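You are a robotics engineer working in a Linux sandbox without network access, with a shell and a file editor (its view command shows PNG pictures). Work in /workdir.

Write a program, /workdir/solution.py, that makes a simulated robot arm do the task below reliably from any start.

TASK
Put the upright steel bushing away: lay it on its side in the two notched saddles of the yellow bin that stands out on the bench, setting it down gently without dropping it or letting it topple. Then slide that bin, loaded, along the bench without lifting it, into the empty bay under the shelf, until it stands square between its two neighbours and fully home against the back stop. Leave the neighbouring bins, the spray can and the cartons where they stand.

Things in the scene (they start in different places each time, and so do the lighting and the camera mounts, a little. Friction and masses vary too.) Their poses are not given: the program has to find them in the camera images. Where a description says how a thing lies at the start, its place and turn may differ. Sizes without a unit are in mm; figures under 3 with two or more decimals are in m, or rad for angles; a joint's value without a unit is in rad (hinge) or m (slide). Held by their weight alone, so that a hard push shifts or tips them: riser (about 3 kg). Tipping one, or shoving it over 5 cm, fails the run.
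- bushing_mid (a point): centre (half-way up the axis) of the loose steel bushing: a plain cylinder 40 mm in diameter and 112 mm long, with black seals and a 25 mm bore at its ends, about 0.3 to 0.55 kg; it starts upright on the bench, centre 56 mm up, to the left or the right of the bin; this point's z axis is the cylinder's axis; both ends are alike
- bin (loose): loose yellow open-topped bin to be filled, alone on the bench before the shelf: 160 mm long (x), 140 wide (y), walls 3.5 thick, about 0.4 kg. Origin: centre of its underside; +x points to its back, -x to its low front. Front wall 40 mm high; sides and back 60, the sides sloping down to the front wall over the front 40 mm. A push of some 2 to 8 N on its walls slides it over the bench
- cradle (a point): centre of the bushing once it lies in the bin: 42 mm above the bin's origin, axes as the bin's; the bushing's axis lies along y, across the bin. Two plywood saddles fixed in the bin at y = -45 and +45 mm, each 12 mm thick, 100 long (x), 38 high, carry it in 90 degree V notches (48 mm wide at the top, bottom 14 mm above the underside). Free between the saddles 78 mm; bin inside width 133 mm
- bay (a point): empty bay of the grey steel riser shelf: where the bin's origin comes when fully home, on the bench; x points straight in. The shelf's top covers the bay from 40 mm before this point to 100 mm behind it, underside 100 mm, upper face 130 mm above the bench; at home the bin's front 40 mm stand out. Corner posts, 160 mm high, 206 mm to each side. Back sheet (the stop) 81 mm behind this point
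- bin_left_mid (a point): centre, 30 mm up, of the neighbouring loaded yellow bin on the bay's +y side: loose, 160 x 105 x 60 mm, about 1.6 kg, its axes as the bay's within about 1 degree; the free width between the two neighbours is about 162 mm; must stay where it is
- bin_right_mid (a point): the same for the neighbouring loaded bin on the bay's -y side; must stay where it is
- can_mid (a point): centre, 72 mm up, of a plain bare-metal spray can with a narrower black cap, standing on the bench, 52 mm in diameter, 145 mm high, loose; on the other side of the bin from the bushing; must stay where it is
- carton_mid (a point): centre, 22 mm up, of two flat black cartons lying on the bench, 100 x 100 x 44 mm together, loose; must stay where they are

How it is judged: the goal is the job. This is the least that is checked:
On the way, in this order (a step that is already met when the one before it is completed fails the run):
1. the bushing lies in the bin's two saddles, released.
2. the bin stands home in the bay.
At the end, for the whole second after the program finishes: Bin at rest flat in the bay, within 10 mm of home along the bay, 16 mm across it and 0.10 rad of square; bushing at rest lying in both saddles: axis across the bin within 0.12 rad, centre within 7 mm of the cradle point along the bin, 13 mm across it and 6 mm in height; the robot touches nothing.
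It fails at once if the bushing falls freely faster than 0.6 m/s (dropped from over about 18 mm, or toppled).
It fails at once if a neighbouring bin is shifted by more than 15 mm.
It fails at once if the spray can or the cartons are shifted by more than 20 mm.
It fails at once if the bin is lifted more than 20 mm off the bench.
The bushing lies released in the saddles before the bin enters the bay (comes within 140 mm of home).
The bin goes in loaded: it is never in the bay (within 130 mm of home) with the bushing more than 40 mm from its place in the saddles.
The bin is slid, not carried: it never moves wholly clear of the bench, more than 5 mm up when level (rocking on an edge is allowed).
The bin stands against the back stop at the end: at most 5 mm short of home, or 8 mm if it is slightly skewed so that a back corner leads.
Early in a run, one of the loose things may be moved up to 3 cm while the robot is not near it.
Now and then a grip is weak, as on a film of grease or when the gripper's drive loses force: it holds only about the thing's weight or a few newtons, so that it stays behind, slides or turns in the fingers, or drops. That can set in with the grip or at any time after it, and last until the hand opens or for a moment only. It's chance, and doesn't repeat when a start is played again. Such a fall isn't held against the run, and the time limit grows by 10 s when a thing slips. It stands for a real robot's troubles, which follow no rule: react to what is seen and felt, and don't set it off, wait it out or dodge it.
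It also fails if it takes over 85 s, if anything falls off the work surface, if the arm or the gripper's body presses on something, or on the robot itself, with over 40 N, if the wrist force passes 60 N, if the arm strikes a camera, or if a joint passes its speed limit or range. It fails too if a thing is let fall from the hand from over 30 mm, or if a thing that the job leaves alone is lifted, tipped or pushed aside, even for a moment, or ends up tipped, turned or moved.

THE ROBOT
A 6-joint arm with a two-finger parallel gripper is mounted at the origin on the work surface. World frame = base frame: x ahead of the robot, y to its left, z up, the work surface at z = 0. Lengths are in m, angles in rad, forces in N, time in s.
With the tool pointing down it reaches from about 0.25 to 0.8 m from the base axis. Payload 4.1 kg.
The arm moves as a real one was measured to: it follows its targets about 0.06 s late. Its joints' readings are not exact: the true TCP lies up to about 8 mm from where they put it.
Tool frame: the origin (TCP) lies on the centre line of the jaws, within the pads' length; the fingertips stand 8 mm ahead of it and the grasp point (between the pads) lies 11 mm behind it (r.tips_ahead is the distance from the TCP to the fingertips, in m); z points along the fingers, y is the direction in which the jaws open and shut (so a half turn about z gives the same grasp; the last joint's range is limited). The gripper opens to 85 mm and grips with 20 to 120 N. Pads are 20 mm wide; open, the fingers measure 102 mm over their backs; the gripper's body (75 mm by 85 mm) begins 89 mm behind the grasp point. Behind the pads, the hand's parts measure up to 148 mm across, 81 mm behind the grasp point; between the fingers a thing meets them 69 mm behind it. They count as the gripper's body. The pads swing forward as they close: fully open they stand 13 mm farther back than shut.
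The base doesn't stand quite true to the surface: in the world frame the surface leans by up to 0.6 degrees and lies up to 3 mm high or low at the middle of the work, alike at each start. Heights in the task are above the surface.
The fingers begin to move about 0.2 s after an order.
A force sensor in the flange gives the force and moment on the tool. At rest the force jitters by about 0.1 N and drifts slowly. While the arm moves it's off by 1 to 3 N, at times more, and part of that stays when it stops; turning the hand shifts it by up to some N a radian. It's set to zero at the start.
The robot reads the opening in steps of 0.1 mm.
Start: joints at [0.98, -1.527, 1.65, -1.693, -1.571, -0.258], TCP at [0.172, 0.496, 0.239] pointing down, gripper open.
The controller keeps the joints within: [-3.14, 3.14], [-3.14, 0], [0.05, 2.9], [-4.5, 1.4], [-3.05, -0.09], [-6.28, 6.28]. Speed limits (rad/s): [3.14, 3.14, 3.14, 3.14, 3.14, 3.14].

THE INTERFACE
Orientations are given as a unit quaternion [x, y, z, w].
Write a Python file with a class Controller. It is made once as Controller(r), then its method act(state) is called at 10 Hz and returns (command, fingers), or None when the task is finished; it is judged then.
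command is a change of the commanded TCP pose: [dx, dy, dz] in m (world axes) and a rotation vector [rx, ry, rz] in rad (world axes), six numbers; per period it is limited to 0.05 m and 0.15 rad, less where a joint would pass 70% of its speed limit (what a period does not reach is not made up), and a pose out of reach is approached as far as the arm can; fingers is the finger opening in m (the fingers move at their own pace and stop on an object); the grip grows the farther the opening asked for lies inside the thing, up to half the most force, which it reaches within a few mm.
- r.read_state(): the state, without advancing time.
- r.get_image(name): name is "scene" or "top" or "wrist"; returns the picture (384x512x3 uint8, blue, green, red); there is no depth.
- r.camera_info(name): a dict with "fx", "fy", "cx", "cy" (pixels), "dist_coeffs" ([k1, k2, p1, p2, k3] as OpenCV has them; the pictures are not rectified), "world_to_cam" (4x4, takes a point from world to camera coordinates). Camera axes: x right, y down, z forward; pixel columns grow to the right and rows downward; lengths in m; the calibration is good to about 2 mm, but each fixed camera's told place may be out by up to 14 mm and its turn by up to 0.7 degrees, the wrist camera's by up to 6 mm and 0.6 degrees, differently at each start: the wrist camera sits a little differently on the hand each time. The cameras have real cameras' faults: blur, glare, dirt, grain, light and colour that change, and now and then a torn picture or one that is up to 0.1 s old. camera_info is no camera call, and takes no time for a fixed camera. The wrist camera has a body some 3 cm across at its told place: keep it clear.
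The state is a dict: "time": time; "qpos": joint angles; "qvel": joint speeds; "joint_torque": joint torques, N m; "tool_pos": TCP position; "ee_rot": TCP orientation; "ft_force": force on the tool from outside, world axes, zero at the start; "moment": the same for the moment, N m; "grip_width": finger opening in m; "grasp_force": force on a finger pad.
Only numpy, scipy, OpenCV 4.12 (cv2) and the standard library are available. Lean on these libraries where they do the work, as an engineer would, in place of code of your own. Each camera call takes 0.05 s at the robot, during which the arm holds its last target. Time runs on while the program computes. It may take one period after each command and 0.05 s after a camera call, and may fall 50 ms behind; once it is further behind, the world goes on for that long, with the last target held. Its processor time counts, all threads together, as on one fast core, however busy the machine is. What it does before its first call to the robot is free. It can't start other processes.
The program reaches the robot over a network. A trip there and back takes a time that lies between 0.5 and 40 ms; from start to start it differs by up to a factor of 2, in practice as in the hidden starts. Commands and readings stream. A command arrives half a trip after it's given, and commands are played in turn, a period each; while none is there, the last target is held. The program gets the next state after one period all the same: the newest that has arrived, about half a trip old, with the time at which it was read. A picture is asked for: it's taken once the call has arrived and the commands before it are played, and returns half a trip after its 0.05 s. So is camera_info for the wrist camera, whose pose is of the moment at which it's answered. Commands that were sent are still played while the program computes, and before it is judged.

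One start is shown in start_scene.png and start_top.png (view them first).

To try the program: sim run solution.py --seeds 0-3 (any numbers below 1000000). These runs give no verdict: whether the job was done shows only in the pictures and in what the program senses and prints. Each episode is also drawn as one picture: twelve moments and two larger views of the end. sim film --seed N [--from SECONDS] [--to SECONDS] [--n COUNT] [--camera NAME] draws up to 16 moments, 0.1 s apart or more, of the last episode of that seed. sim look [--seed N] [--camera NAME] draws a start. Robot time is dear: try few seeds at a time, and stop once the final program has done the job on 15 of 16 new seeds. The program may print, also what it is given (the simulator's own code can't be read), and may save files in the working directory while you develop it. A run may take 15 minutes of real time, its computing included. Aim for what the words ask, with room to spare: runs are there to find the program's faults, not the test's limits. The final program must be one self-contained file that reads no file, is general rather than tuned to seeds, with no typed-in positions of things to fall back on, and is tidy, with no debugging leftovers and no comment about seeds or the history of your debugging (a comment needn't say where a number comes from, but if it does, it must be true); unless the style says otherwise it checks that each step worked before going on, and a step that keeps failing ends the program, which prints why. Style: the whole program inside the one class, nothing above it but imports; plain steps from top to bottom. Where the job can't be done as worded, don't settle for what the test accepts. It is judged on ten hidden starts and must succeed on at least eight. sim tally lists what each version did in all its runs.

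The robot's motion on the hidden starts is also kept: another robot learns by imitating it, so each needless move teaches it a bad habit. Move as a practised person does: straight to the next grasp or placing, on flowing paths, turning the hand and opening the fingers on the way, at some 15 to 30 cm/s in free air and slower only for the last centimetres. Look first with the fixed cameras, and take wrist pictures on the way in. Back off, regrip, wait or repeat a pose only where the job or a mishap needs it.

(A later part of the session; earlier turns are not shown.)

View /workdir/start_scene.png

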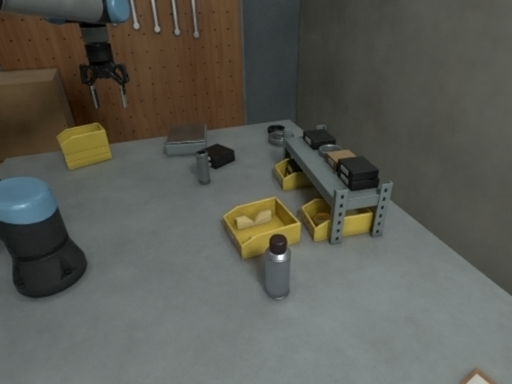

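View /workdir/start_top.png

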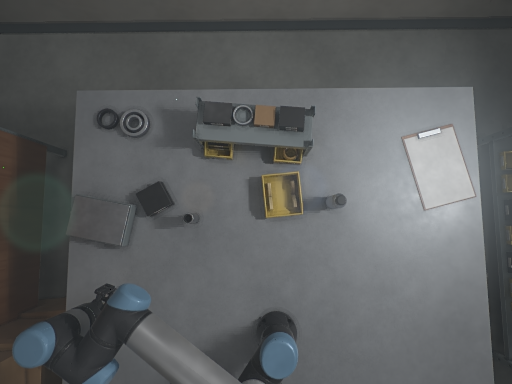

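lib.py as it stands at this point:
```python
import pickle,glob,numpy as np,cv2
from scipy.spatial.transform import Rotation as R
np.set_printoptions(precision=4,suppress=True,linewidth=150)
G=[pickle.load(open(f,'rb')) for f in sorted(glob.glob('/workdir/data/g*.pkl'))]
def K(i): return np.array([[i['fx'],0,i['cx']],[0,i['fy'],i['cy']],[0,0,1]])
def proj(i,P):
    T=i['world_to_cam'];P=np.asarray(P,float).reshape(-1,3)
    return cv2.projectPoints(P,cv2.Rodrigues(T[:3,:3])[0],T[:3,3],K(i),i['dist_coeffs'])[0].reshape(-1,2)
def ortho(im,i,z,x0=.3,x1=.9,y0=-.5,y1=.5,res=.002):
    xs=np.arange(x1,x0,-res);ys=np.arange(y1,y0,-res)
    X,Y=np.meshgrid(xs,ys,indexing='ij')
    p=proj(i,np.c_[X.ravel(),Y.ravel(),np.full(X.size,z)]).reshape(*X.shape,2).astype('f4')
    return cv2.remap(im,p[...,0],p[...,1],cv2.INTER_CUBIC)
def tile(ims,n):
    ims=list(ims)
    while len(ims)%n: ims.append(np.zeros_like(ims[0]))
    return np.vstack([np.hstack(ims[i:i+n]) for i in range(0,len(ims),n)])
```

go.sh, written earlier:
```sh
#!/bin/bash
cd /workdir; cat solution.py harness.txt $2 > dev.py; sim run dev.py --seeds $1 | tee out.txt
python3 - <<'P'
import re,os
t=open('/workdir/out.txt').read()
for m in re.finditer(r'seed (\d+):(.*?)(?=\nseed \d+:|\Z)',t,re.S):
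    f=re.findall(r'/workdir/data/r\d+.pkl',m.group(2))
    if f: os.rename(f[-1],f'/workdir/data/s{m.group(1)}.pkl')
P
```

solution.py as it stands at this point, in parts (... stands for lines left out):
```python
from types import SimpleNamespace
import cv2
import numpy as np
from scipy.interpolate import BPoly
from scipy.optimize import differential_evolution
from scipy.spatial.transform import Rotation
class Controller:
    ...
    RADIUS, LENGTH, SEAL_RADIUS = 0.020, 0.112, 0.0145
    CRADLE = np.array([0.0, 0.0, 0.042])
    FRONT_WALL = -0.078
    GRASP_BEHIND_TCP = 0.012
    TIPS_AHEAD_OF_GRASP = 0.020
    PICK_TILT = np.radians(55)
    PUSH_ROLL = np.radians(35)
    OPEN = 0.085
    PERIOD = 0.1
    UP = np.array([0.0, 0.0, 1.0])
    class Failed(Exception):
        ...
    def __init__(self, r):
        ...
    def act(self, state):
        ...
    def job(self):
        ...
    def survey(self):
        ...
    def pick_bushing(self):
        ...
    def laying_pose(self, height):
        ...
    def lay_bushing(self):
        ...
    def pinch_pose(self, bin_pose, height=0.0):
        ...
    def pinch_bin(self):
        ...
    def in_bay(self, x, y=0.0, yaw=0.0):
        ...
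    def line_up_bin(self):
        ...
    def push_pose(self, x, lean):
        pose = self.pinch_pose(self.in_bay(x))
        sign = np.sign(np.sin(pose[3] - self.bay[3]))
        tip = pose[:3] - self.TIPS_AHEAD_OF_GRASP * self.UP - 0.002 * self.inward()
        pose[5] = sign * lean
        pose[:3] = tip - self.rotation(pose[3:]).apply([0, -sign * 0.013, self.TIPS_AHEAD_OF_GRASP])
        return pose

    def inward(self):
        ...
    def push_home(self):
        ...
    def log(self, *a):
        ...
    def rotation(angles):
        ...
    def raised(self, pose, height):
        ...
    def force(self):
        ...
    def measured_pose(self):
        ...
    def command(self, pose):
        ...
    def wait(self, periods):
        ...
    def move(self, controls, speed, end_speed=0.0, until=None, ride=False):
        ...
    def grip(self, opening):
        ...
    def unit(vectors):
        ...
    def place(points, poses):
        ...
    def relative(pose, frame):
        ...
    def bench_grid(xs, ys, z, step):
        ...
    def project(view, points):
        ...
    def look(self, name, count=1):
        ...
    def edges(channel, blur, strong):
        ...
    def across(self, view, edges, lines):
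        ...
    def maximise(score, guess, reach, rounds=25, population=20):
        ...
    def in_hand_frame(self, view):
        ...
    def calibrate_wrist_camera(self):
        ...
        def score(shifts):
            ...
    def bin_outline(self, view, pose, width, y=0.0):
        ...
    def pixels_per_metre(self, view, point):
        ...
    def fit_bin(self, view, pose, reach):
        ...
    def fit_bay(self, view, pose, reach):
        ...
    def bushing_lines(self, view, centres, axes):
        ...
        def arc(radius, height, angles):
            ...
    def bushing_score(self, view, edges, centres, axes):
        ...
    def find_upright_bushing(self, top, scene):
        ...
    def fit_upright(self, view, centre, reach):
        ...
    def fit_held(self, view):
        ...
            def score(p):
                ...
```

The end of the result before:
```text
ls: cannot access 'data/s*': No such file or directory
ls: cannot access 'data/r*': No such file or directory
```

```bash
cd /workdir; sed -i 's/pose\[5\] = sign \* lean/pose[5] = -sign * lean/' solution.py
cat > harness.txt <<'E'

import pickle as _pk, time as _tm, os as _os
_Base = Controller
class _R:
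    def __init__(s, r, c): s.r, s.c, s.tips_ahead, s.buf = r, c, r.tips_ahead, []
    def get_image(s, n):
        im = s.r.get_image(n); s.buf.append(im); return im
    def camera_info(s, n):
        i = s.r.camera_info(n)
        s.c.put('img', dict(name=n, t=s.c.state['time'], ims=s.buf, info=i, pose=s.c.pose.copy())); s.buf = []
        return i
    def read_state(s): return s.r.read_state()
class Controller(_Base):
    def __init__(s, r):
        np.set_printoptions(precision=4, suppress=True, linewidth=200)
        f = '/workdir/data/r%d.pkl' % _tm.time_ns(); s.f = open(f, 'wb'); print(f)
        super().__init__(_R(r, s))
    def put(s, k, v): _pk.dump((k, v), s.f); s.f.flush()
    def log(s, *a):
        s.put('log', (s.state['time'], a))
        print('%.1f' % s.state['time'], *[round(float(x), 2) if isinstance(x, (float, np.floating)) else x for x in a])
    def act(s, st):
        out = super().act(st)
        s.put('st', dict(st, cmd=s.pose.copy(), meas=s.measured_pose(), fingers=s.fingers))
        return out
E
cat >> lib.py <<'E'
def load(s):
    f=open(f'/workdir/data/s{s}.pkl','rb');o=[]
    while True:
        try:o.append(pickle.load(f))
        except EOFError: return o
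def trace(s,t0=0,t1=99):
    for k,v in load(s):
        if k=='st' and t0<=v['time']<=t1: print('%.2f'%v['time'],v['cmd'].round(4),((v['meas']-v['cmd'])[:3]*1e3).round(1),v['ft_force'].round(1),v['moment'].round(2),'%.0f %.1f %.0f'%(v['fingers']*1e3,v['grip_width']*1e3,v['grasp_force']))
        elif k=='log' and t0<=v[0]<=t1: print('---',v[1][0])
E
./go.sh 0-1; python3 -c "
from lib import *
trace(0,3)
ims=[v['ims'][0] for s in (0,1) for k,v in load(s) if k=='img' and v['t']>1 and v['name']!='scene']
print(len(ims));cv2.imwrite('m.png',tile(ims[:9],3));cv2.imwrite('m2.png',tile(ims[9:],3))"
```

View /workdir/m.png

View /workdir/m2.png

```text
seed 0: ran (22.0 s, 0.44 s of it while the program computed)
  peaks (forces smoothed over 0.04 s; joint_speed as a share of its limit): {'wrist_N': 10.06, 'joint_speed': 0.43}
  printed:
    /workdir/data/r1799223623621180183.pkl
    0.0 mount [ 0.005  -0.0013  0.0002] 0.6
    0.0 survey [ 0.5253 -0.0542  0.     -0.1686] 0.59 [ 0.7465  0.0674  0.     -0.1059] 0.55 [0.5742 0.3064 0.056 ] 0.5
    3.2 bushing [0.5652 0.3023 0.0588] 0.43
    5.0 held [-0.0003  0.005  -0.5563] 0.3
    7.5 bin [ 0.5217 -0.0568  0.0072 -0.1827] 0.4 [ 0.0096 -0.008  -0.7232] 0.31
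    9.0 touch True [ 0.      0.      0.0022 -0.      0.      0.    ]
    11.1 bin2 [ 0.5227 -0.0626  0.0041 -0.17  ] 0.3 [ 0.5262 -0.0536  0.     -0.1935] 0.37
    14.6 staged [ 0.0045 -0.0026  0.      0.0094] 0.23
    19.3 home True [-3.4523 -0.0047  0.9459] [ 0.0017 -0.0002  0.      0.      0.      0.    ]
seed 1: ran (22.44 s, 0.43 s of it while the program computed)
  peaks (forces smoothed over 0.04 s; joint_speed as a share of its limit): {'wrist_N': 7.2, 'joint_speed': 0.66}
  printed:
    /workdir/data/r1799223623622363335.pkl
    0.0 mount [ 0.0045  0.0045 -0.0003] 0.76
    0.0 survey [ 0.499   0.0524  0.     -0.0239] 0.62 [0.688  0.083  0.     0.0893] 0.59 [ 0.5521 -0.262   0.056 ] 0.51
    4.1 bushing [ 0.5564 -0.3037  0.0616] 0.33
    6.2 held [ 0.007   0.0003 -0.7458] 0.33
    8.7 bin [ 0.5137  0.0289  0.006  -0.0297] 0.32 [ 0.0106  0.0041 -0.8227] 0.31
    10.5 touch True [ 0.      0.     -0.0007  0.      0.      0.    ]
    12.7 bin2 [ 0.5149  0.031   0.0085 -0.0293] 0.36 [ 0.4987  0.0524  0.     -0.0194] 0.5
    15.1 staged [ 0.0025 -0.0006  0.      0.0063] 0.51
    19.7 home True [-9.0691  5.0668 -1.8397] [ 0.0005  0.      0.     -0.      0.      0.    ]
seed 0 drawn, picture: /workdir/pics/film_25_0.png
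seed 1 drawn, picture: /workdir/pics/film_25_1.png
2 run
3.09 [0.5515 0.2277 0.1134 1.2902 0.9599 0.    ] [-0.1  0.  -0.1] [-0.5 -1.4  5. ] [-1.23  0.41  0.02] 85 85.0 0
--- bushing
3.19 [0.5513 0.2298 0.1118 1.2902 0.9599 0.    ] [ 0.2 -2.1  1.5] [-0.5 -2.1  4.9] [-1.23  0.41  0.02] 85 85.0 0
3.42 [0.5511 0.2362 0.1071 1.2902 0.9599 0.    ] [ 0.4 -7.7  5.7] [-1.  -2.2  5.4] [-1.24  0.39  0.02] 85 85.0 0
3.52 [0.5518 0.2466 0.0995 1.2902 0.9599 0.    ] [ -0.4 -14.3  10.6] [-0.2 -2.2  4.7] [-1.22  0.39  0.02] 85 85.0 0
3.62 [0.5536 0.2578 0.0913 1.2902 0.9599 0.    ] [ -2.  -17.7  13. ] [-1.5 -2.8  4. ] [-1.24  0.39  0.02] 85 85.0 0
3.73 [0.556  0.269  0.0831 1.2902 0.9599 0.    ] [ -3.4 -18.2  13.3] [-2.2 -2.3  5.3] [-1.23  0.41  0.02] 85 85.0 0
3.83 [0.5589 0.2801 0.075  1.2902 0.9599 0.    ] [ -4.3 -18.   13.1] [ 0.1 -2.4  5.4] [-1.22  0.4   0.03] 85 85.0 0
3.92 [0.5616 0.2898 0.0679 1.2902 0.9599 0.    ] [ -4.4 -16.5  12. ] [-1.5 -1.7  4.6] [-1.22  0.41  0.04] 85 85.0 0
4.03 [0.5636 0.2967 0.0629 1.2902 0.9599 0.    ] [ -3.6 -12.9   9.3] [-1.4 -1.   5.2] [-1.22  0.4   0.03] 85 85.0 0
4.12 [0.5648 0.3009 0.0599 1.2902 0.9599 0.    ] [-2.5 -8.4  6. ] [-0.8 -3.2  4.7] [-1.24  0.41  0.03] 85 85.0 0
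4.22 [0.5652 0.3023 0.0588 1.2902 0.9599 0.    ] [-1.2 -3.9  2.7] [-0.5 -2.7  5.3] [-1.24  0.39  0.02] 85 85.0 0
4.33 [0.5652 0.3023 0.0588 1.2902 0.9599 0.    ] [-0.4 -0.8  0.5] [-1.4 -1.9  4.6] [-1.25  0.41  0.03] 28 85.0 0
4.42 [0.5652 0.3023 0.0588 1.2902 0.9599 0.    ] [-0.1  0.1 -0.1] [-1.2 -2.   4.8] [-1.25  0.41  0.04] 28 85.0 0
4.53 [0.5652 0.3023 0.0588 1.2902 0.9599 0.    ] [-0.  0. -0.] [-1.1 -1.8  4.9] [-1.23  0.4   0.04] 28 85.0 0
4.62 [0.5652 0.3023 0.0588 1.2902 0.9599 0.    ] [-0.  0. -0.] [-1.2 -2.1  4.7] [-1.24  0.4   0.03] 28 72.8 0
4.72 [0.5652 0.3023 0.0588 1.2902 0.9599 0.    ] [-0.  0.  0.] [-0.9 -1.9  4.7] [-1.25  0.41  0.03] 28 57.8 0
4.83 [0.5652 0.3023 0.0588 1.2902 0.9599 0.    ] [-0.  0.  0.] [-1.3 -2.   4.7] [-1.25  0.41  0.03] 28 42.8 0
4.92 [0.5652 0.3023 0.0588 1.2902 0.9599 0.    ] [0.1 0.1 0.4] [-1.7 -2.3  7.9] [-0.56  0.25  0.11] 28 36.5 64
--- held
5.03 [0.5652 0.3021 0.0616 1.2902 0.9594 0.    ] [ 0.1  0.2 -2.4] [-1.6 -2.1  7.8] [-0.58  0.24  0.1 ] 28 36.5 64
5.20 [0.565  0.3005 0.0696 1.2907 0.952  0.    ] [  0.1   1.7 -10. ] [-1.4 -2.6 -0.9] [-2.4   0.74  0.04] 28 36.5 63
5.30 [0.5642 0.2938 0.0815 1.2928 0.9225 0.    ] [  0.5   7.5 -17.7] [-0.2 -2.  -1.2] [-2.37  0.72  0.04] 28 36.5 63
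5.40 [0.5626 0.2796 0.0943 1.2973 0.86   0.    ] [  1.7  18.1 -21.3] [-1.8 -0.4 -2.4] [-2.34  0.7   0.04] 28 36.5 63
5.50 [0.5603 0.259  0.1056 1.3037 0.7695 0.    ] [  3.2  29.  -20.5] [-2.  -2.  -0.6] [-2.23  0.65  0.01] 28 36.5 63
5.60 [0.5579 0.2368 0.1139 1.3107 0.6714 0.    ] [  4.1  34.7 -16.5] [-0.8 -0.4  0.2] [-2.04  0.57 -0.01] 28 36.5 63
5.70 [0.5553 0.2138 0.1202 1.318  0.5703 0.    ] [  4.5  36.5 -12.2] [-0.3 -1.2  0.8] [-1.85  0.49 -0.02] 28 36.5 63
5.80 [0.5527 0.1906 0.125  1.3253 0.4677 0.    ] [ 4.4 37.3 -9.3] [ 0.6 -0.8 -0.3] [-1.67  0.44 -0.  ] 28 36.5 63
5.90 [0.5501 0.1671 0.1287 1.3327 0.3642 0.    ] [ 4.4 37.8 -7.2] [-0.4 -2.5  0.2] [-1.44  0.37  0.01] 28 36.5 63
6.00 [0.5474 0.1434 0.1314 1.3401 0.2601 0.    ] [ 4.3 38.  -5.5] [ 1.4  1.3 -0.6] [-1.19  0.28 -0.  ] 28 36.5 63
6.10 [0.5448 0.1197 0.1332 1.3475 0.1557 0.    ] [ 4.2 38.2 -4. ] [ 0.2  1.3 -1.5] [-0.92  0.23 -0.  ] 28 36.5 63
6.20 [0.5421 0.096  0.1342 1.355  0.051  0.    ] [ 4.2 38.3 -2.7] [-1.1  0.3 -2.3] [-0.64  0.14 -0.01] 28 36.5 63
6.30 [ 0.5395  0.0722  0.1343  1.3625 -0.0537  0.    ] [ 4.1 38.3 -1.4] [-2.5 -1.6 -3.6] [-0.35  0.08  0.  ] 28 36.5 63
6.40 [ 0.5368  0.0485  0.1336  1.3699 -0.1584  0.    ] [ 4.1 38.3  0. ] [-1.2  0.6 -5.6] [-0.06  0.    0.  ] 28 36.5 63
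6.50 [ 0.5342  0.0247  0.1319  1.3774 -0.2629  0.    ] [ 4.1 38.3  1.5] [-3.  -0.2 -5.9] [ 0.23 -0.06  0.  ] 28 36.5 63
6.60 [ 0.5316  0.0017  0.129   1.3846 -0.3646  0.    ] [ 4.  37.6  3.3] [-1.7 -0.8 -6.1] [ 0.53 -0.13 -0.  ] 28 36.5 63
6.70 [ 0.5294 -0.018   0.1252  1.3908 -0.4511  0.    ] [ 3.6 33.8  5.1] [ 1.8 -0.4 -4.5] [ 0.83 -0.19  0.  ] 28 36.5 63
6.80 [ 0.5276 -0.0336  0.1204  1.3957 -0.5202  0.    ] [ 2.9 27.8  6.5] [-1.5 -1.  -7.1] [ 1.08 -0.22  0.  ] 28 36.5 63
6.90 [ 0.5264 -0.0451  0.1148  1.3993 -0.5706  0.    ] [ 2.2 21.2  7.9] [-2.  -0.7 -4.7] [ 1.3  -0.26  0.01] 28 36.5 63
7.00 [ 0.5256 -0.0519  0.1088  1.4015 -0.6004  0.    ] [ 1.3 14.   8.8] [-1.2 -0.5 -6.8] [ 1.47 -0.28 -0.  ] 28 36.5 63
7.10 [ 0.5254 -0.0541  0.1038  1.4022 -0.6101  0.    ] [0.4 6.6 8. ] [-0.9 -0.3 -6.7] [ 1.59 -0.28 -0.  ] 28 36.5 63
7.20 [ 0.5253 -0.0542  0.102   1.4022 -0.6109  0.    ] [-0.2  1.8  4.2] [-1.6 -0.8 -7.8] [ 1.67 -0.3  -0.02] 28 36.5 63
7.30 [ 0.5253 -0.0542  0.102   1.4022 -0.6109  0.    ] [-0.4  0.3  0.5] [-1.3 -1.2 -8.2] [ 1.71 -0.3  -0.01] 28 36.5 63
7.40 [ 0.5253 -0.0542  0.102   1.4022 -0.6109  0.    ] [-0.3  0.2 -0.6] [-1.3 -1.2 -7.5] [ 1.69 -0.31 -0.  ] 28 36.5 63
--- bin
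7.50 [ 0.5247 -0.0559  0.1     1.4006 -0.6234  0.    ] [0.4 1.8 1.5] [-1.1 -1.3 -7.4] [ 1.68 -0.31 -0.  ] 28 36.5 63
7.76 [ 0.5229 -0.0605  0.0933  1.3963 -0.6582  0.    ] [2.1 5.7 7.6] [-1.2 -0.5 -6.9] [ 1.68 -0.32  0.01] 28 36.5 63
7.86 [ 0.5209 -0.0654  0.0831  1.3916 -0.6952  0.    ] [ 3.   7.7 14.1] [-0.2 -0.9 -5.8] [ 1.68 -0.36  0.03] 28 36.5 63
7.96 [ 0.5198 -0.0682  0.0727  1.389  -0.7162  0.    ] [ 2.3  5.9 16.4] [-1.4 -0.8 -7.4] [ 1.79 -0.35  0.02] 28 36.5 63
8.06 [ 0.5195 -0.069   0.0653  1.3882 -0.7224  0.    ] [ 0.8  2.8 13.3] [-1.2 -0.8 -8.7] [ 1.92 -0.37  0.  ] 28 36.5 63
8.16 [ 0.5194 -0.0691  0.0615  1.3881 -0.7232  0.    ] [-0.1  0.9  7.6] [-2.1 -1.7 -8.4] [ 1.99 -0.39 -0.01] 28 36.5 63
8.26 [ 0.5194 -0.0691  0.0602  1.3881 -0.7232  0.    ] [-0.3  0.3  3. ] [-0.7 -1.8 -8.3] [ 1.99 -0.37 -0.01] 28 36.5 63
8.36 [ 0.5194 -0.0691  0.0589  1.3881 -0.7232  0.    ] [-0.4  0.2  1.5] [-1.5 -2.4 -8. ] [ 1.97 -0.38  0.01] 28 36.5 63
8.46 [ 0.5194 -0.0691  0.0575  1.3881 -0.7232  0.    ] [-0.3  0.2  1.6] [-1.4 -1.4 -7.6] [ 1.93 -0.38  0.01] 28 36.5 63
8.56 [ 0.5194 -0.0691  0.0561  1.3881 -0.7232  0.    ] [-0.2  0.2  1.8] [-1.1 -1.5 -7.7] [ 1.95 -0.38 -0.  ] 28 36.5 63
8.66 [ 0.5194 -0.0691  0.0546  1.3881 -0.7232  0.    ] [-0.2  0.2  1.9] [-1.4 -2.2 -8.4] [ 1.94 -0.38  0.  ] 28 36.5 63
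8.76 [ 0.5194 -0.0691  0.0532  1.3881 -0.7232  0.    ] [-0.2  0.2  1.9] [-0.6 -1.1 -7.9] [ 1.95 -0.39  0.01] 28 36.5 63
8.86 [ 0.5194 -0.0691  0.0517  1.3881 -0.7232  0.    ] [-0.2  0.2  1.9] [-1.5 -1.7 -7.2] [ 1.74 -0.36  0.01] 28 36.5 64
--- touch
8.96 [ 0.5194 -0.0691  0.0517  1.3881 -0.7232  0.    ] [-0.1 -0.   0.8] [-4.  -2.9 -0.4] [ 0.73  0.43 -0.34] 60 36.5 64
9.06 [ 0.5194 -0.0691  0.0517  1.3881 -0.7232  0.    ] [-0.  -0.1  0.2] [-5.  -2.2  2.4] [ 0.43  0.64 -0.44] 60 36.5 64
9.16 [ 0.5194 -0.0691  0.0517  1.3881 -0.7232  0.    ] [ 0.  -0.1  0.3] [-4.6 -2.2  2.1] [ 0.5   0.62 -0.43] 60 36.5 64
9.26 [ 0.5194 -0.0691  0.0517  1.3881 -0.7232  0.    ] [-0.  -0.   0.1] [-1.7 -1.6 -3.2] [ 1.1  -0.21 -0.01] 60 48.7 0
9.36 [ 0.5194 -0.0691  0.0517  1.3881 -0.7232  0.    ] [-0. -0.  0.] [-1.6 -1.5 -3.3] [ 1.09 -0.2  -0.  ] 60 59.9 0
9.46 [ 0.5194 -0.0691  0.0545  1.3881 -0.7229  0.    ] [ 0.  -0.  -2.8] [-1.5 -1.6 -3.2] [ 1.09 -0.2   0.  ] 60 60.1 0
9.56 [ 0.5189 -0.0689  0.0627  1.3881 -0.7183  0.    ] [  0.4  -0.2 -10. ] [-1.2 -1.5 -3.7] [ 1.12 -0.21 -0.01] 60 60.1 0
9.66 [ 0.5166 -0.0681  0.0763  1.3881 -0.696   0.    ] [  2.4  -0.9 -18.8] [-0.7 -2.5 -3.8] [ 1.14 -0.22 -0.01] 60 60.1 0
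9.76 [ 0.5099 -0.0657  0.0932  1.3881 -0.6305  0.    ] [  8.   -2.8 -25.6] [-0.5 -1.5 -4.3] [ 1.16 -0.23  0.  ] 60 60.1 0
9.86 [ 0.5009 -0.0625  0.1047  1.3881 -0.5433  0.    ] [ 12.9  -4.5 -22.4] [-2.  -1.7 -4.5] [ 1.11 -0.24  0.01] 60 60.1 0
9.96 [ 0.492  -0.0593  0.1113  1.3881 -0.4562  0.    ] [ 14.5  -5.1 -13.9] [-2.2 -0.8 -4.2] [ 0.9  -0.2   0.02] 60 60.1 0
10.06 [ 0.483  -0.0561  0.1151  1.3881 -0.3691  0.    ] [14.5 -5.3 -7.8] [-0.4  0.9 -2.5] [ 0.78 -0.16  0.01] 60 60.1 0
10.16 [ 0.474  -0.0529  0.1168  1.3881 -0.282   0.    ] [14.4 -5.3 -4. ] [-1.6  0.9 -3.6] [ 0.64 -0.12 -0.  ] 60 60.1 0
10.26 [ 0.4651 -0.0497  0.1166  1.3881 -0.1952  0.    ] [14.3 -5.3 -0.8] [-2.5  0.  -2.8] [ 0.5  -0.09  0.01] 60 60.1 0
10.36 [ 0.4574 -0.047   0.1147  1.3881 -0.1201  0.    ] [13.1 -4.9  2. ] [-0.6 -1.4 -1.6] [ 0.37 -0.07  0.01] 60 60.1 0
10.46 [ 0.4514 -0.0448  0.1115  1.3881 -0.0617  0.    ] [10.7 -4.   4.4] [-0.5  0.1 -1.6] [ 0.24 -0.03 -0.  ] 60 60.1 0
10.56 [ 0.4471 -0.0433  0.107   1.3881 -0.0199  0.    ] [ 7.9 -3.1  6.5] [-0.2 -0.2 -0. ] [ 0.13 -0.01  0.  ] 60 60.1 0
10.66 [ 0.4451 -0.0426  0.102   1.3881 -0.0013  0.    ] [ 4.5 -1.8  7.8] [ 0.2 -1.2  0.7] [0.03 0.01 0.  ] 60 60.1 0
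10.76 [ 0.445  -0.0426  0.1002  1.3881  0.      0.    ] [ 1.3 -0.7  5. ] [-1.8 -0.9  1.2] [-0.02  0.06  0.01] 60 60.1 0
10.86 [ 0.445  -0.0426  0.1002  1.3881  0.      0.    ] [ 0.  -0.2  1.2] [-1.2 -0.3  0.2] [-0.04  0.04  0.01] 30 60.1 0
10.96 [ 0.445  -0.0426  0.1002  1.3881  0.      0.    ] [-0.1 -0.1 -0. ] [-0.7  0.2 -0.2] [-0.01  0.03 -0.  ] 30 60.1 0
--- bin2
11.06 [ 0.4451 -0.0433  0.0973  1.3894  0.      0.    ] [-0.1  0.7  2.9] [-0.7 -0.   0.1] [-0.02  0.02  0.  ] 30 60.1 0
11.42 [ 0.4453 -0.045   0.0889  1.3927  0.      0.    ] [-0.2  2.1 10.2] [-0.9 -0.6 -0.2] [-0.01  0.02  0.01] 30 30.0 0
11.52 [ 0.4455 -0.0467  0.0791  1.3958  0.      0.    ] [-0.1  2.7 15. ] [-1.  -0.   0.1] [-0.01  0.01  0.  ] 30 30.0 0
11.62 [ 0.4457 -0.0479  0.0692  1.3981  0.      0.    ] [-0.2  2.2 15.9] [-1.6 -0.4  0.6] [-0.02  0.03 -0.  ] 30 30.0 0
11.72 [ 0.4458 -0.0488  0.0593  1.3998  0.      0.    ] [-0.1  1.6 15.9] [-1.1 -0.7  0.8] [-0.01  0.02 -0.  ] 30 30.0 0
11.82 [ 0.4458 -0.0493  0.05    1.4006  0.      0.    ] [-0.1  1.  15.4] [-1.7 -0.6  0.6] [-0.03  0.03  0.  ] 30 30.0 0
11.92 [ 0.4458 -0.0494  0.044   1.4008  0.      0.    ] [-0.   0.4 11.6] [ 0.2 -0.1  1.1] [-0.01  0.02 -0.01] 30 30.0 0
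12.02 [ 0.4458 -0.0494  0.0421  1.4008  0.      0.    ] [-0.1  0.1  5.5] [-1.1 -0.6 -0.7] [-0.03  0.04 -0.  ] 30 30.0 0
12.12 [ 0.4458 -0.0494  0.0421  1.4008  0.      0.    ] [-0.1  0.   1.2] [-0.7  0.2  0.3] [-0.01  0.04  0.01] 0 30.0 0
12.22 [ 0.4458 -0.0494  0.0421  1.4008  0.      0.    ] [-0.1  0.  -0.1] [-1.2  0.4  0.2] [-0.01  0.04 -0.  ] 0 30.0 0
12.32 [ 0.4458 -0.0494  0.0421  1.4008  0.      0.    ] [-0.  0. -0.] [-1.   0.4  0.1] [-0.01  0.04 -0.01] 0 30.0 0
12.42 [ 0.4458 -0.0494  0.0421  1.4008  0.      0.    ] [-0.  0. -0.] [-1.3  0.4  0. ] [-0.02  0.03  0.  ] 0 17.8 0
12.52 [ 0.4458 -0.0494  0.0421  1.4008  0.      0.    ] [-0.2  0.  -0.1] [ 5.   0.1 -0. ] [-0.43 -2.29 -0.04] 0 2.9 8
12.62 [ 0.4458 -0.0494  0.0421  1.4008  0.      0.    ] [ 0.1 -0.   0. ] [-1.2  0.   0. ] [-0.14 -0.19 -0.07] 0 1.1 42
12.72 [ 0.4461 -0.0469  0.042   1.4092  0.      0.    ] [-0.2 -2.5  0.1] [-1.4  0.3 -0.3] [-0.14 -0.2  -0.05] 0 1.1 42
12.82 [ 0.4471 -0.0385  0.042   1.4179  0.      0.    ] [ -1.1 -10.1   0.2] [-1.5 -2.2 -0.4] [-0.68 -0.18 -0.19] 0 1.1 42
12.92 [ 0.4484 -0.0287  0.0419  1.4245  0.      0.    ] [ -1.8 -15.3   0.2] [-1.6 -3.6  0.7] [-0.87 -0.14 -0.21] 0 1.1 43
13.02 [ 0.4498 -0.0189  0.0419  1.4297  0.      0.    ] [ -2.  -16.2   0.3] [-0.8 -4.1  2.1] [-0.84 -0.13 -0.2 ] 0 1.1 43
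13.12 [ 0.4514 -0.0092  0.042   1.4342  0.      0.    ] [ -2.1 -16.2   0.3] [-2.4 -2.3  4.1] [-0.86 -0.09 -0.22] 0 1.1 43
13.22 [0.453  0.0006 0.042  1.4383 0.     0.    ] [ -2.2 -16.2   0.3] [-2.  -3.4  5. ] [-0.89 -0.09 -0.24] 0 1.1 43
13.32 [0.4548 0.0103 0.0421 1.442  0.     0.    ] [ -2.4 -16.1   0.3] [-1.5 -3.8  4.8] [-0.89 -0.07 -0.25] 0 1.1 43
13.42 [0.4568 0.0199 0.0421 1.4455 0.     0.    ] [ -2.6 -16.1   0.3] [-1.4 -2.5  5.6] [-0.92 -0.06 -0.25] 0 1.1 43
13.52 [0.459  0.0296 0.0422 1.4487 0.     0.    ] [ -2.9 -16.    0.3] [-2.7 -2.   5.8] [-0.92 -0.04 -0.25] 0 1.1 43
13.62 [0.4613 0.0392 0.0422 1.4517 0.     0.    ] [ -3.2 -15.9   0.4] [-2.6 -2.8  4.7] [-0.93 -0.01 -0.24] 0 1.1 43
13.72 [0.464  0.0487 0.0423 1.4546 0.     0.    ] [ -3.7 -15.8   0.4] [-2.8 -2.6  6. ] [-0.94  0.01 -0.25] 0 1.1 43
13.82 [0.4671 0.0581 0.0424 1.4574 0.     0.    ] [ -4.2 -15.7   0.3] [-3.  -4.2  5.8] [-0.92  0.02 -0.26] 0 1.1 43
13.92 [0.4707 0.0672 0.0425 1.4599 0.     0.    ] [ -5.  -15.4   0.3] [-3.5 -4.3  6.1] [-0.93  0.08 -0.24] 0 1.1 43
14.02 [0.4753 0.076  0.0426 1.4623 0.     0.    ] [ -6.3 -14.8   0.3] [-3.5 -3.4  7.4] [-0.92  0.14 -0.25] 0 1.1 43
14.12 [0.4813 0.0831 0.0427 1.4641 0.     0.    ] [ -8.3 -12.9   0.3] [-2.9 -3.4  7.8] [-0.88  0.23 -0.25] 0 1.1 43
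14.22 [0.4866 0.0855 0.0428 1.4648 0.     0.    ] [-8.5 -7.1  0.3] [-3.6 -2.9  7.6] [-0.75  0.46 -0.22] 0 1.1 43
14.32 [0.4885 0.0855 0.0429 1.4649 0.     0.    ] [-4.8 -1.7  0.3] [-5.3 -1.1  9.2] [-0.38  0.71 -0.14] 0 1.1 43
14.42 [0.4885 0.0855 0.0429 1.4649 0.     0.    ] [-0.9 -0.1  0.4] [-4.9 -0.6  9.4] [-0.17  0.83 -0.09] 0 1.1 43
14.52 [0.4885 0.0855 0.0429 1.4649 0.     0.    ] [ 0.3 -0.   0.4] [-5.6 -0.3  9.3] [-0.08  0.88 -0.06] 0 1.1 43
--- staged
14.62 [0.4911 0.0861 0.043  1.4649 0.     0.    ] [-2.3 -0.7  0.3] [-4.6 -0.4  8.3] [-0.05  0.64 -0.06] 0 1.1 43
14.91 [0.4991 0.086  0.0431 1.4649 0.     0.    ] [-9.4 -0.3  0.2] [-6.  -1.2  6.7] [-0.2   0.85 -0.07] 0 1.1 43
15.01 [0.5086 0.0852 0.0432 1.4649 0.     0.    ] [-14.4   0.8   0.2] [-6.1 -0.4  4.6] [ 0.05  0.78 -0.03] 0 1.1 43
15.11 [0.5181 0.0844 0.0432 1.4649 0.     0.    ] [-15.3   1.4   0.2] [-5.5  1.3  6. ] [0.11 0.74 0.01] 0 1.1 43
15.21 [0.5276 0.0834 0.0433 1.4649 0.     0.    ] [-15.2   1.5   0.2] [-5.5  0.2  6.2] [0.13 0.74 0.02] 0 1.1 43
15.31 [0.537  0.0825 0.0434 1.4649 0.     0.    ] [-15.2   1.6   0.2] [-6.   0.6  5.4] [0.13 0.73 0.02] 0 1.1 43
15.41 [0.5465 0.0815 0.0435 1.4649 0.     0.    ] [-15.1   1.6   0.2] [-5.  -0.2  7.3] [0.15 0.74 0.01] 0 1.1 43
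15.51 [0.556  0.0805 0.0436 1.4649 0.     0.    ] [-15.1   1.6   0.2] [-5.   0.2  6. ] [0.14 0.71 0.02] 0 1.1 43
15.61 [0.5655 0.0795 0.0436 1.4649 0.     0.    ] [-15.1   1.7   0.2] [-4.2  0.3  6. ] [0.15 0.7  0.01] 0 1.1 43
15.71 [0.5742 0.0785 0.0437 1.4649 0.     0.    ] [-14.4   1.6   0.2] [-4.2  0.6  7. ] [0.14 0.7  0.01] 0 1.1 43
15.81 [0.5796 0.078  0.0438 1.4649 0.     0.    ] [-10.6   1.2   0.2] [-5.   0.4  6.2] [0.13 0.68 0.01] 0 1.1 43
15.91 [0.5814 0.0778 0.0439 1.4649 0.     0.    ] [-5.   0.6  0.2] [-4.2  1.3  5.2] [0.14 0.64 0.01] 0 1.1 43
16.01 [0.5814 0.0778 0.0439 1.4649 0.     0.    ] [-0.9  0.1  0.4] [-5.1  0.7  7.1] [0.14 0.67 0.02] 26 1.1 43
16.11 [0.5814 0.0778 0.0439 1.4649 0.     0.    ] [0.2 0.  0.4] [-5.   0.4  6.2] [0.11 0.69 0.02] 26 1.1 43
16.21 [0.5814 0.0778 0.0439 1.4649 0.     0.    ] [0.2 0.  0.4] [-4.3  0.4  5.2] [0.09 0.43 0.01] 26 1.1 43
16.31 [ 0.5816  0.0778  0.0439  1.4649  0.     -0.0132] [-0.1  0.   0. ] [-1.8 -0.1  0.1] [-0.01  0.05  0.  ] 26 13.3 0
16.41 [ 0.5822  0.0777  0.0442  1.4649  0.     -0.0523] [-0.6  0.  -0.3] [-1.9 -0.1  0.3] [-0.01  0.03 -0.  ] 26 25.8 0
16.51 [ 0.5831  0.0776  0.0445  1.4649  0.     -0.1057] [-1.   0.1 -0.5] [-1.1  0.7  0.3] [-0.    0.04 -0.01] 26 26.0 0
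16.61 [ 0.5843  0.0775  0.0449  1.4649  0.     -0.1591] [-1.5  0.1 -0.6] [-1.3  0.2 -0.2] [0.   0.14 0.  ] 26 26.0 0
16.71 [ 0.5859  0.0773  0.0452  1.4649  0.     -0.2125] [-2.2  0.2 -0.6] [-1.8  1.   0. ] [0.02 0.26 0.  ] 26 26.0 0
16.81 [ 0.5879  0.0771  0.0455  1.4649  0.     -0.2659] [-2.8  0.3 -0.6] [-1.4  0.6  0.4] [0.01 0.34 0.01] 26 26.0 0
16.91 [ 0.5903  0.0768  0.0459  1.4649  0.     -0.3193] [-3.5  0.4 -0.6] [-0.9 -0.  -0.4] [0.02 0.43 0.  ] 26 26.0 0
17.01 [ 0.5934  0.0765  0.0462  1.4649  0.     -0.3728] [-4.5  0.5 -0.6] [-3.  -0.6  1.9] [0.05 0.97 0.01] 26 26.0 1
17.11 [ 0.5973  0.0761  0.0465  1.4649  0.     -0.4262] [-5.7  0.7 -0.6] [-4.   0.8  4.1] [ 0.09  1.11 -0.  ] 26 26.0 1
17.21 [ 0.6025  0.0755  0.0469  1.4649  0.     -0.4796] [-7.5  0.9 -0.6] [-3.8  0.1  1.9] [0.09 1.18 0.01] 26 26.0 1
17.31 [ 0.6099  0.0748  0.0472  1.4649  0.     -0.533 ] [-10.5   1.2  -0.6] [-5.1  0.4  1.3] [0.1  1.26 0.  ] 26 26.0 1
17.41 [ 0.6209  0.0736  0.0475  1.4649  0.     -0.5814] [-15.5   1.7  -0.6] [-3.9  0.4 -0.1] [0.1  1.36 0.01] 26 26.0 1
17.51 [ 0.6317  0.0724  0.0477  1.4649  0.     -0.6044] [-17.6   2.   -0.5] [-3.7  1.  -1.1] [0.12 1.46 0.01] 26 26.0 1
17.61 [ 0.6389  0.0717  0.0477  1.4649  0.     -0.6102] [-14.1   1.5  -0.4] [-3.4  1.8  0.7] [0.12 1.35 0.01] 26 26.0 1
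17.71 [ 0.6423  0.0713  0.0477  1.4649  0.     -0.6109] [-8.   0.8 -0.3] [-4.7  0.4  0.9] [0.12 1.32 0.02] 26 26.0 1
17.81 [ 0.6435  0.0712  0.0477  1.4649  0.     -0.6109] [-3.4  0.3 -0.2] [-3.4  0.3  0.8] [0.13 1.4  0.02] 26 26.0 1
17.91 [ 0.6447  0.0711  0.0477  1.4649  0.     -0.6109] [-2.   0.2 -0.1] [-3.3  0.7  0.2] [0.12 1.42 0.02] 26 26.0 1
18.01 [ 0.6459  0.0709  0.0477  1.4649  0.     -0.6109] [-2.   0.2 -0.1] [-3.6  0.5  0.7] [0.12 1.44 0.02] 26 26.0 1
18.11 [ 0.647   0.0708  0.0477  1.4649  0.     -0.6109] [-2.   0.2 -0.1] [-3.5  0.6  0.5] [0.13 1.44 0.02] 26 26.0 1
18.21 [ 0.6482  0.0707  0.0477  1.4649  0.     -0.6109] [-2.   0.3 -0.1] [-4.1  0.3  0.2] [0.13 1.44 0.02] 26 26.0 1
18.31 [ 0.6494  0.0706  0.0477  1.4649  0.     -0.6109] [-2.   0.3 -0.1] [-3.5 -0.   0.9] [0.12 1.45 0.01] 26 26.0 1
18.41 [ 0.6506  0.0704  0.0477  1.4649  0.     -0.6109] [-2.   0.2 -0.1] [-3.6  0.2  1. ] [0.12 1.44 0.02] 26 26.0 1
18.51 [ 0.6517  0.0703  0.0477  1.4649  0.     -0.6109] [-2.   0.2 -0.1] [-3.7  0.5  0.9] [0.12 1.43 0.01] 26 26.0 1
18.61 [ 0.6529  0.0702  0.0477  1.4649  0.     -0.6109] [-2.   0.2 -0. ] [-3.9  0.6  0.8] [0.12 1.42 0.01] 26 26.0 1
18.71 [ 0.654   0.0701  0.0477  1.4649  0.     -0.6109] [-2.   0.2 -0. ] [-3.6  0.7  1. ] [0.13 1.43 0.02] 26 26.0 1
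18.81 [ 0.6552  0.0699  0.0477  1.4649  0.     -0.6109] [-2.   0.2 -0. ] [-3.3  1.1  1.1] [0.13 1.42 0.01] 26 26.0 1
18.91 [ 0.6564  0.0698  0.0477  1.4649  0.     -0.6109] [-1.9  0.2 -0. ] [-3.1  0.2  0.9] [0.11 1.41 0.01] 26 26.0 1
19.01 [ 0.6575  0.0697  0.0477  1.4649  0.     -0.6109] [-1.9  0.2 -0. ] [-3.7  0.   0.5] [0.12 1.41 0.02] 26 26.0 1
19.11 [ 0.6587  0.0696  0.0477  1.4649  0.     -0.6109] [-1.9  0.2 -0. ] [-3.6  0.1  1.2] [0.13 1.4  0.03] 26 26.0 1
19.21 [ 0.6598  0.0694  0.0477  1.4649  0.     -0.6109] [-2.   0.3 -0. ] [-7.6  1.4  3.2] [0.34 2.02 0.11] 26 26.0 3
--- home
19.31 [ 0.6584  0.0696  0.0497  1.4649  0.     -0.6109] [ 0.5  0.3 -2.1] [-9.3  3.2  4.3] [0.81 2.26 0.38] 26 26.0 4
19.41 [ 0.6541  0.07    0.0559  1.4649  0.     -0.6109] [ 4.9 -0.3 -7.6] [-2.   0.3 -1.8] [0.15 1.27 0.04] 26 26.0 0
19.51 [ 0.6471  0.0708  0.066   1.4649  0.     -0.6109] [  9.5  -1.  -14.1] [-0.4 -0.3 -0.5] [0.08 1.   0.  ] 26 26.0 0
19.61 [ 0.6393  0.0716  0.0772  1.4649  0.     -0.6109] [ 12.   -1.3 -17.6] [-0.2  1.1 -2. ] [0.08 1.   0.  ] 26 26.0 0
19.71 [ 0.6315  0.0725  0.0884  1.4649  0.     -0.6109] [ 12.6  -1.4 -18.2] [-1.1 -0.2 -0.7] [0.09 0.99 0.01] 26 26.0 0
19.81 [ 0.6237  0.0733  0.0996  1.4649  0.     -0.6109] [ 12.6  -1.3 -18.1] [-0.8 -0.2 -1.2] [0.08 1.   0.  ] 26 26.0 0
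19.91 [ 0.6171  0.074   0.1091  1.4649  0.     -0.6109] [ 11.5  -1.2 -16.4] [-1.2 -0.6 -0.6] [0.09 0.99 0.01] 26 26.0 0
20.01 [ 0.6123  0.0745  0.116   1.4649  0.     -0.6109] [  8.9  -0.9 -12.5] [-0.9  0.4 -1.3] [0.09 1.   0.01] 26 26.0 0
20.11 [ 0.6095  0.0748  0.1201  1.4649  0.     -0.6109] [ 5.8 -0.6 -8.1] [ 0.  -1.  -0.4] [0.08 1.   0.01] 26 26.0 0
20.21 [ 0.6085  0.0749  0.1214  1.4649  0.     -0.6109] [ 2.8 -0.3 -3.6] [-1.5  0.2 -0.1] [0.08 1.01 0.01] 26 26.0 0
20.31 [ 0.6085  0.0749  0.1214  1.4649  0.     -0.6109] [ 0.7 -0.  -0.6] [-0.9  0.6 -0.6] [0.08 1.   0.01] 26 26.0 0
20.41 [ 0.6085  0.0749  0.1214  1.4649  0.     -0.6109] [0.  0.  0.2] [-1.   0.3 -0.4] [0.07 1.   0.02] 26 26.0 0
20.51 [ 0.6085  0.0749  0.1214  1.4649  0.     -0.6109] [-0.   0.   0.1] [-0.6  0.  -0.7] [0.08 1.   0.  ] 26 26.0 0
18
```

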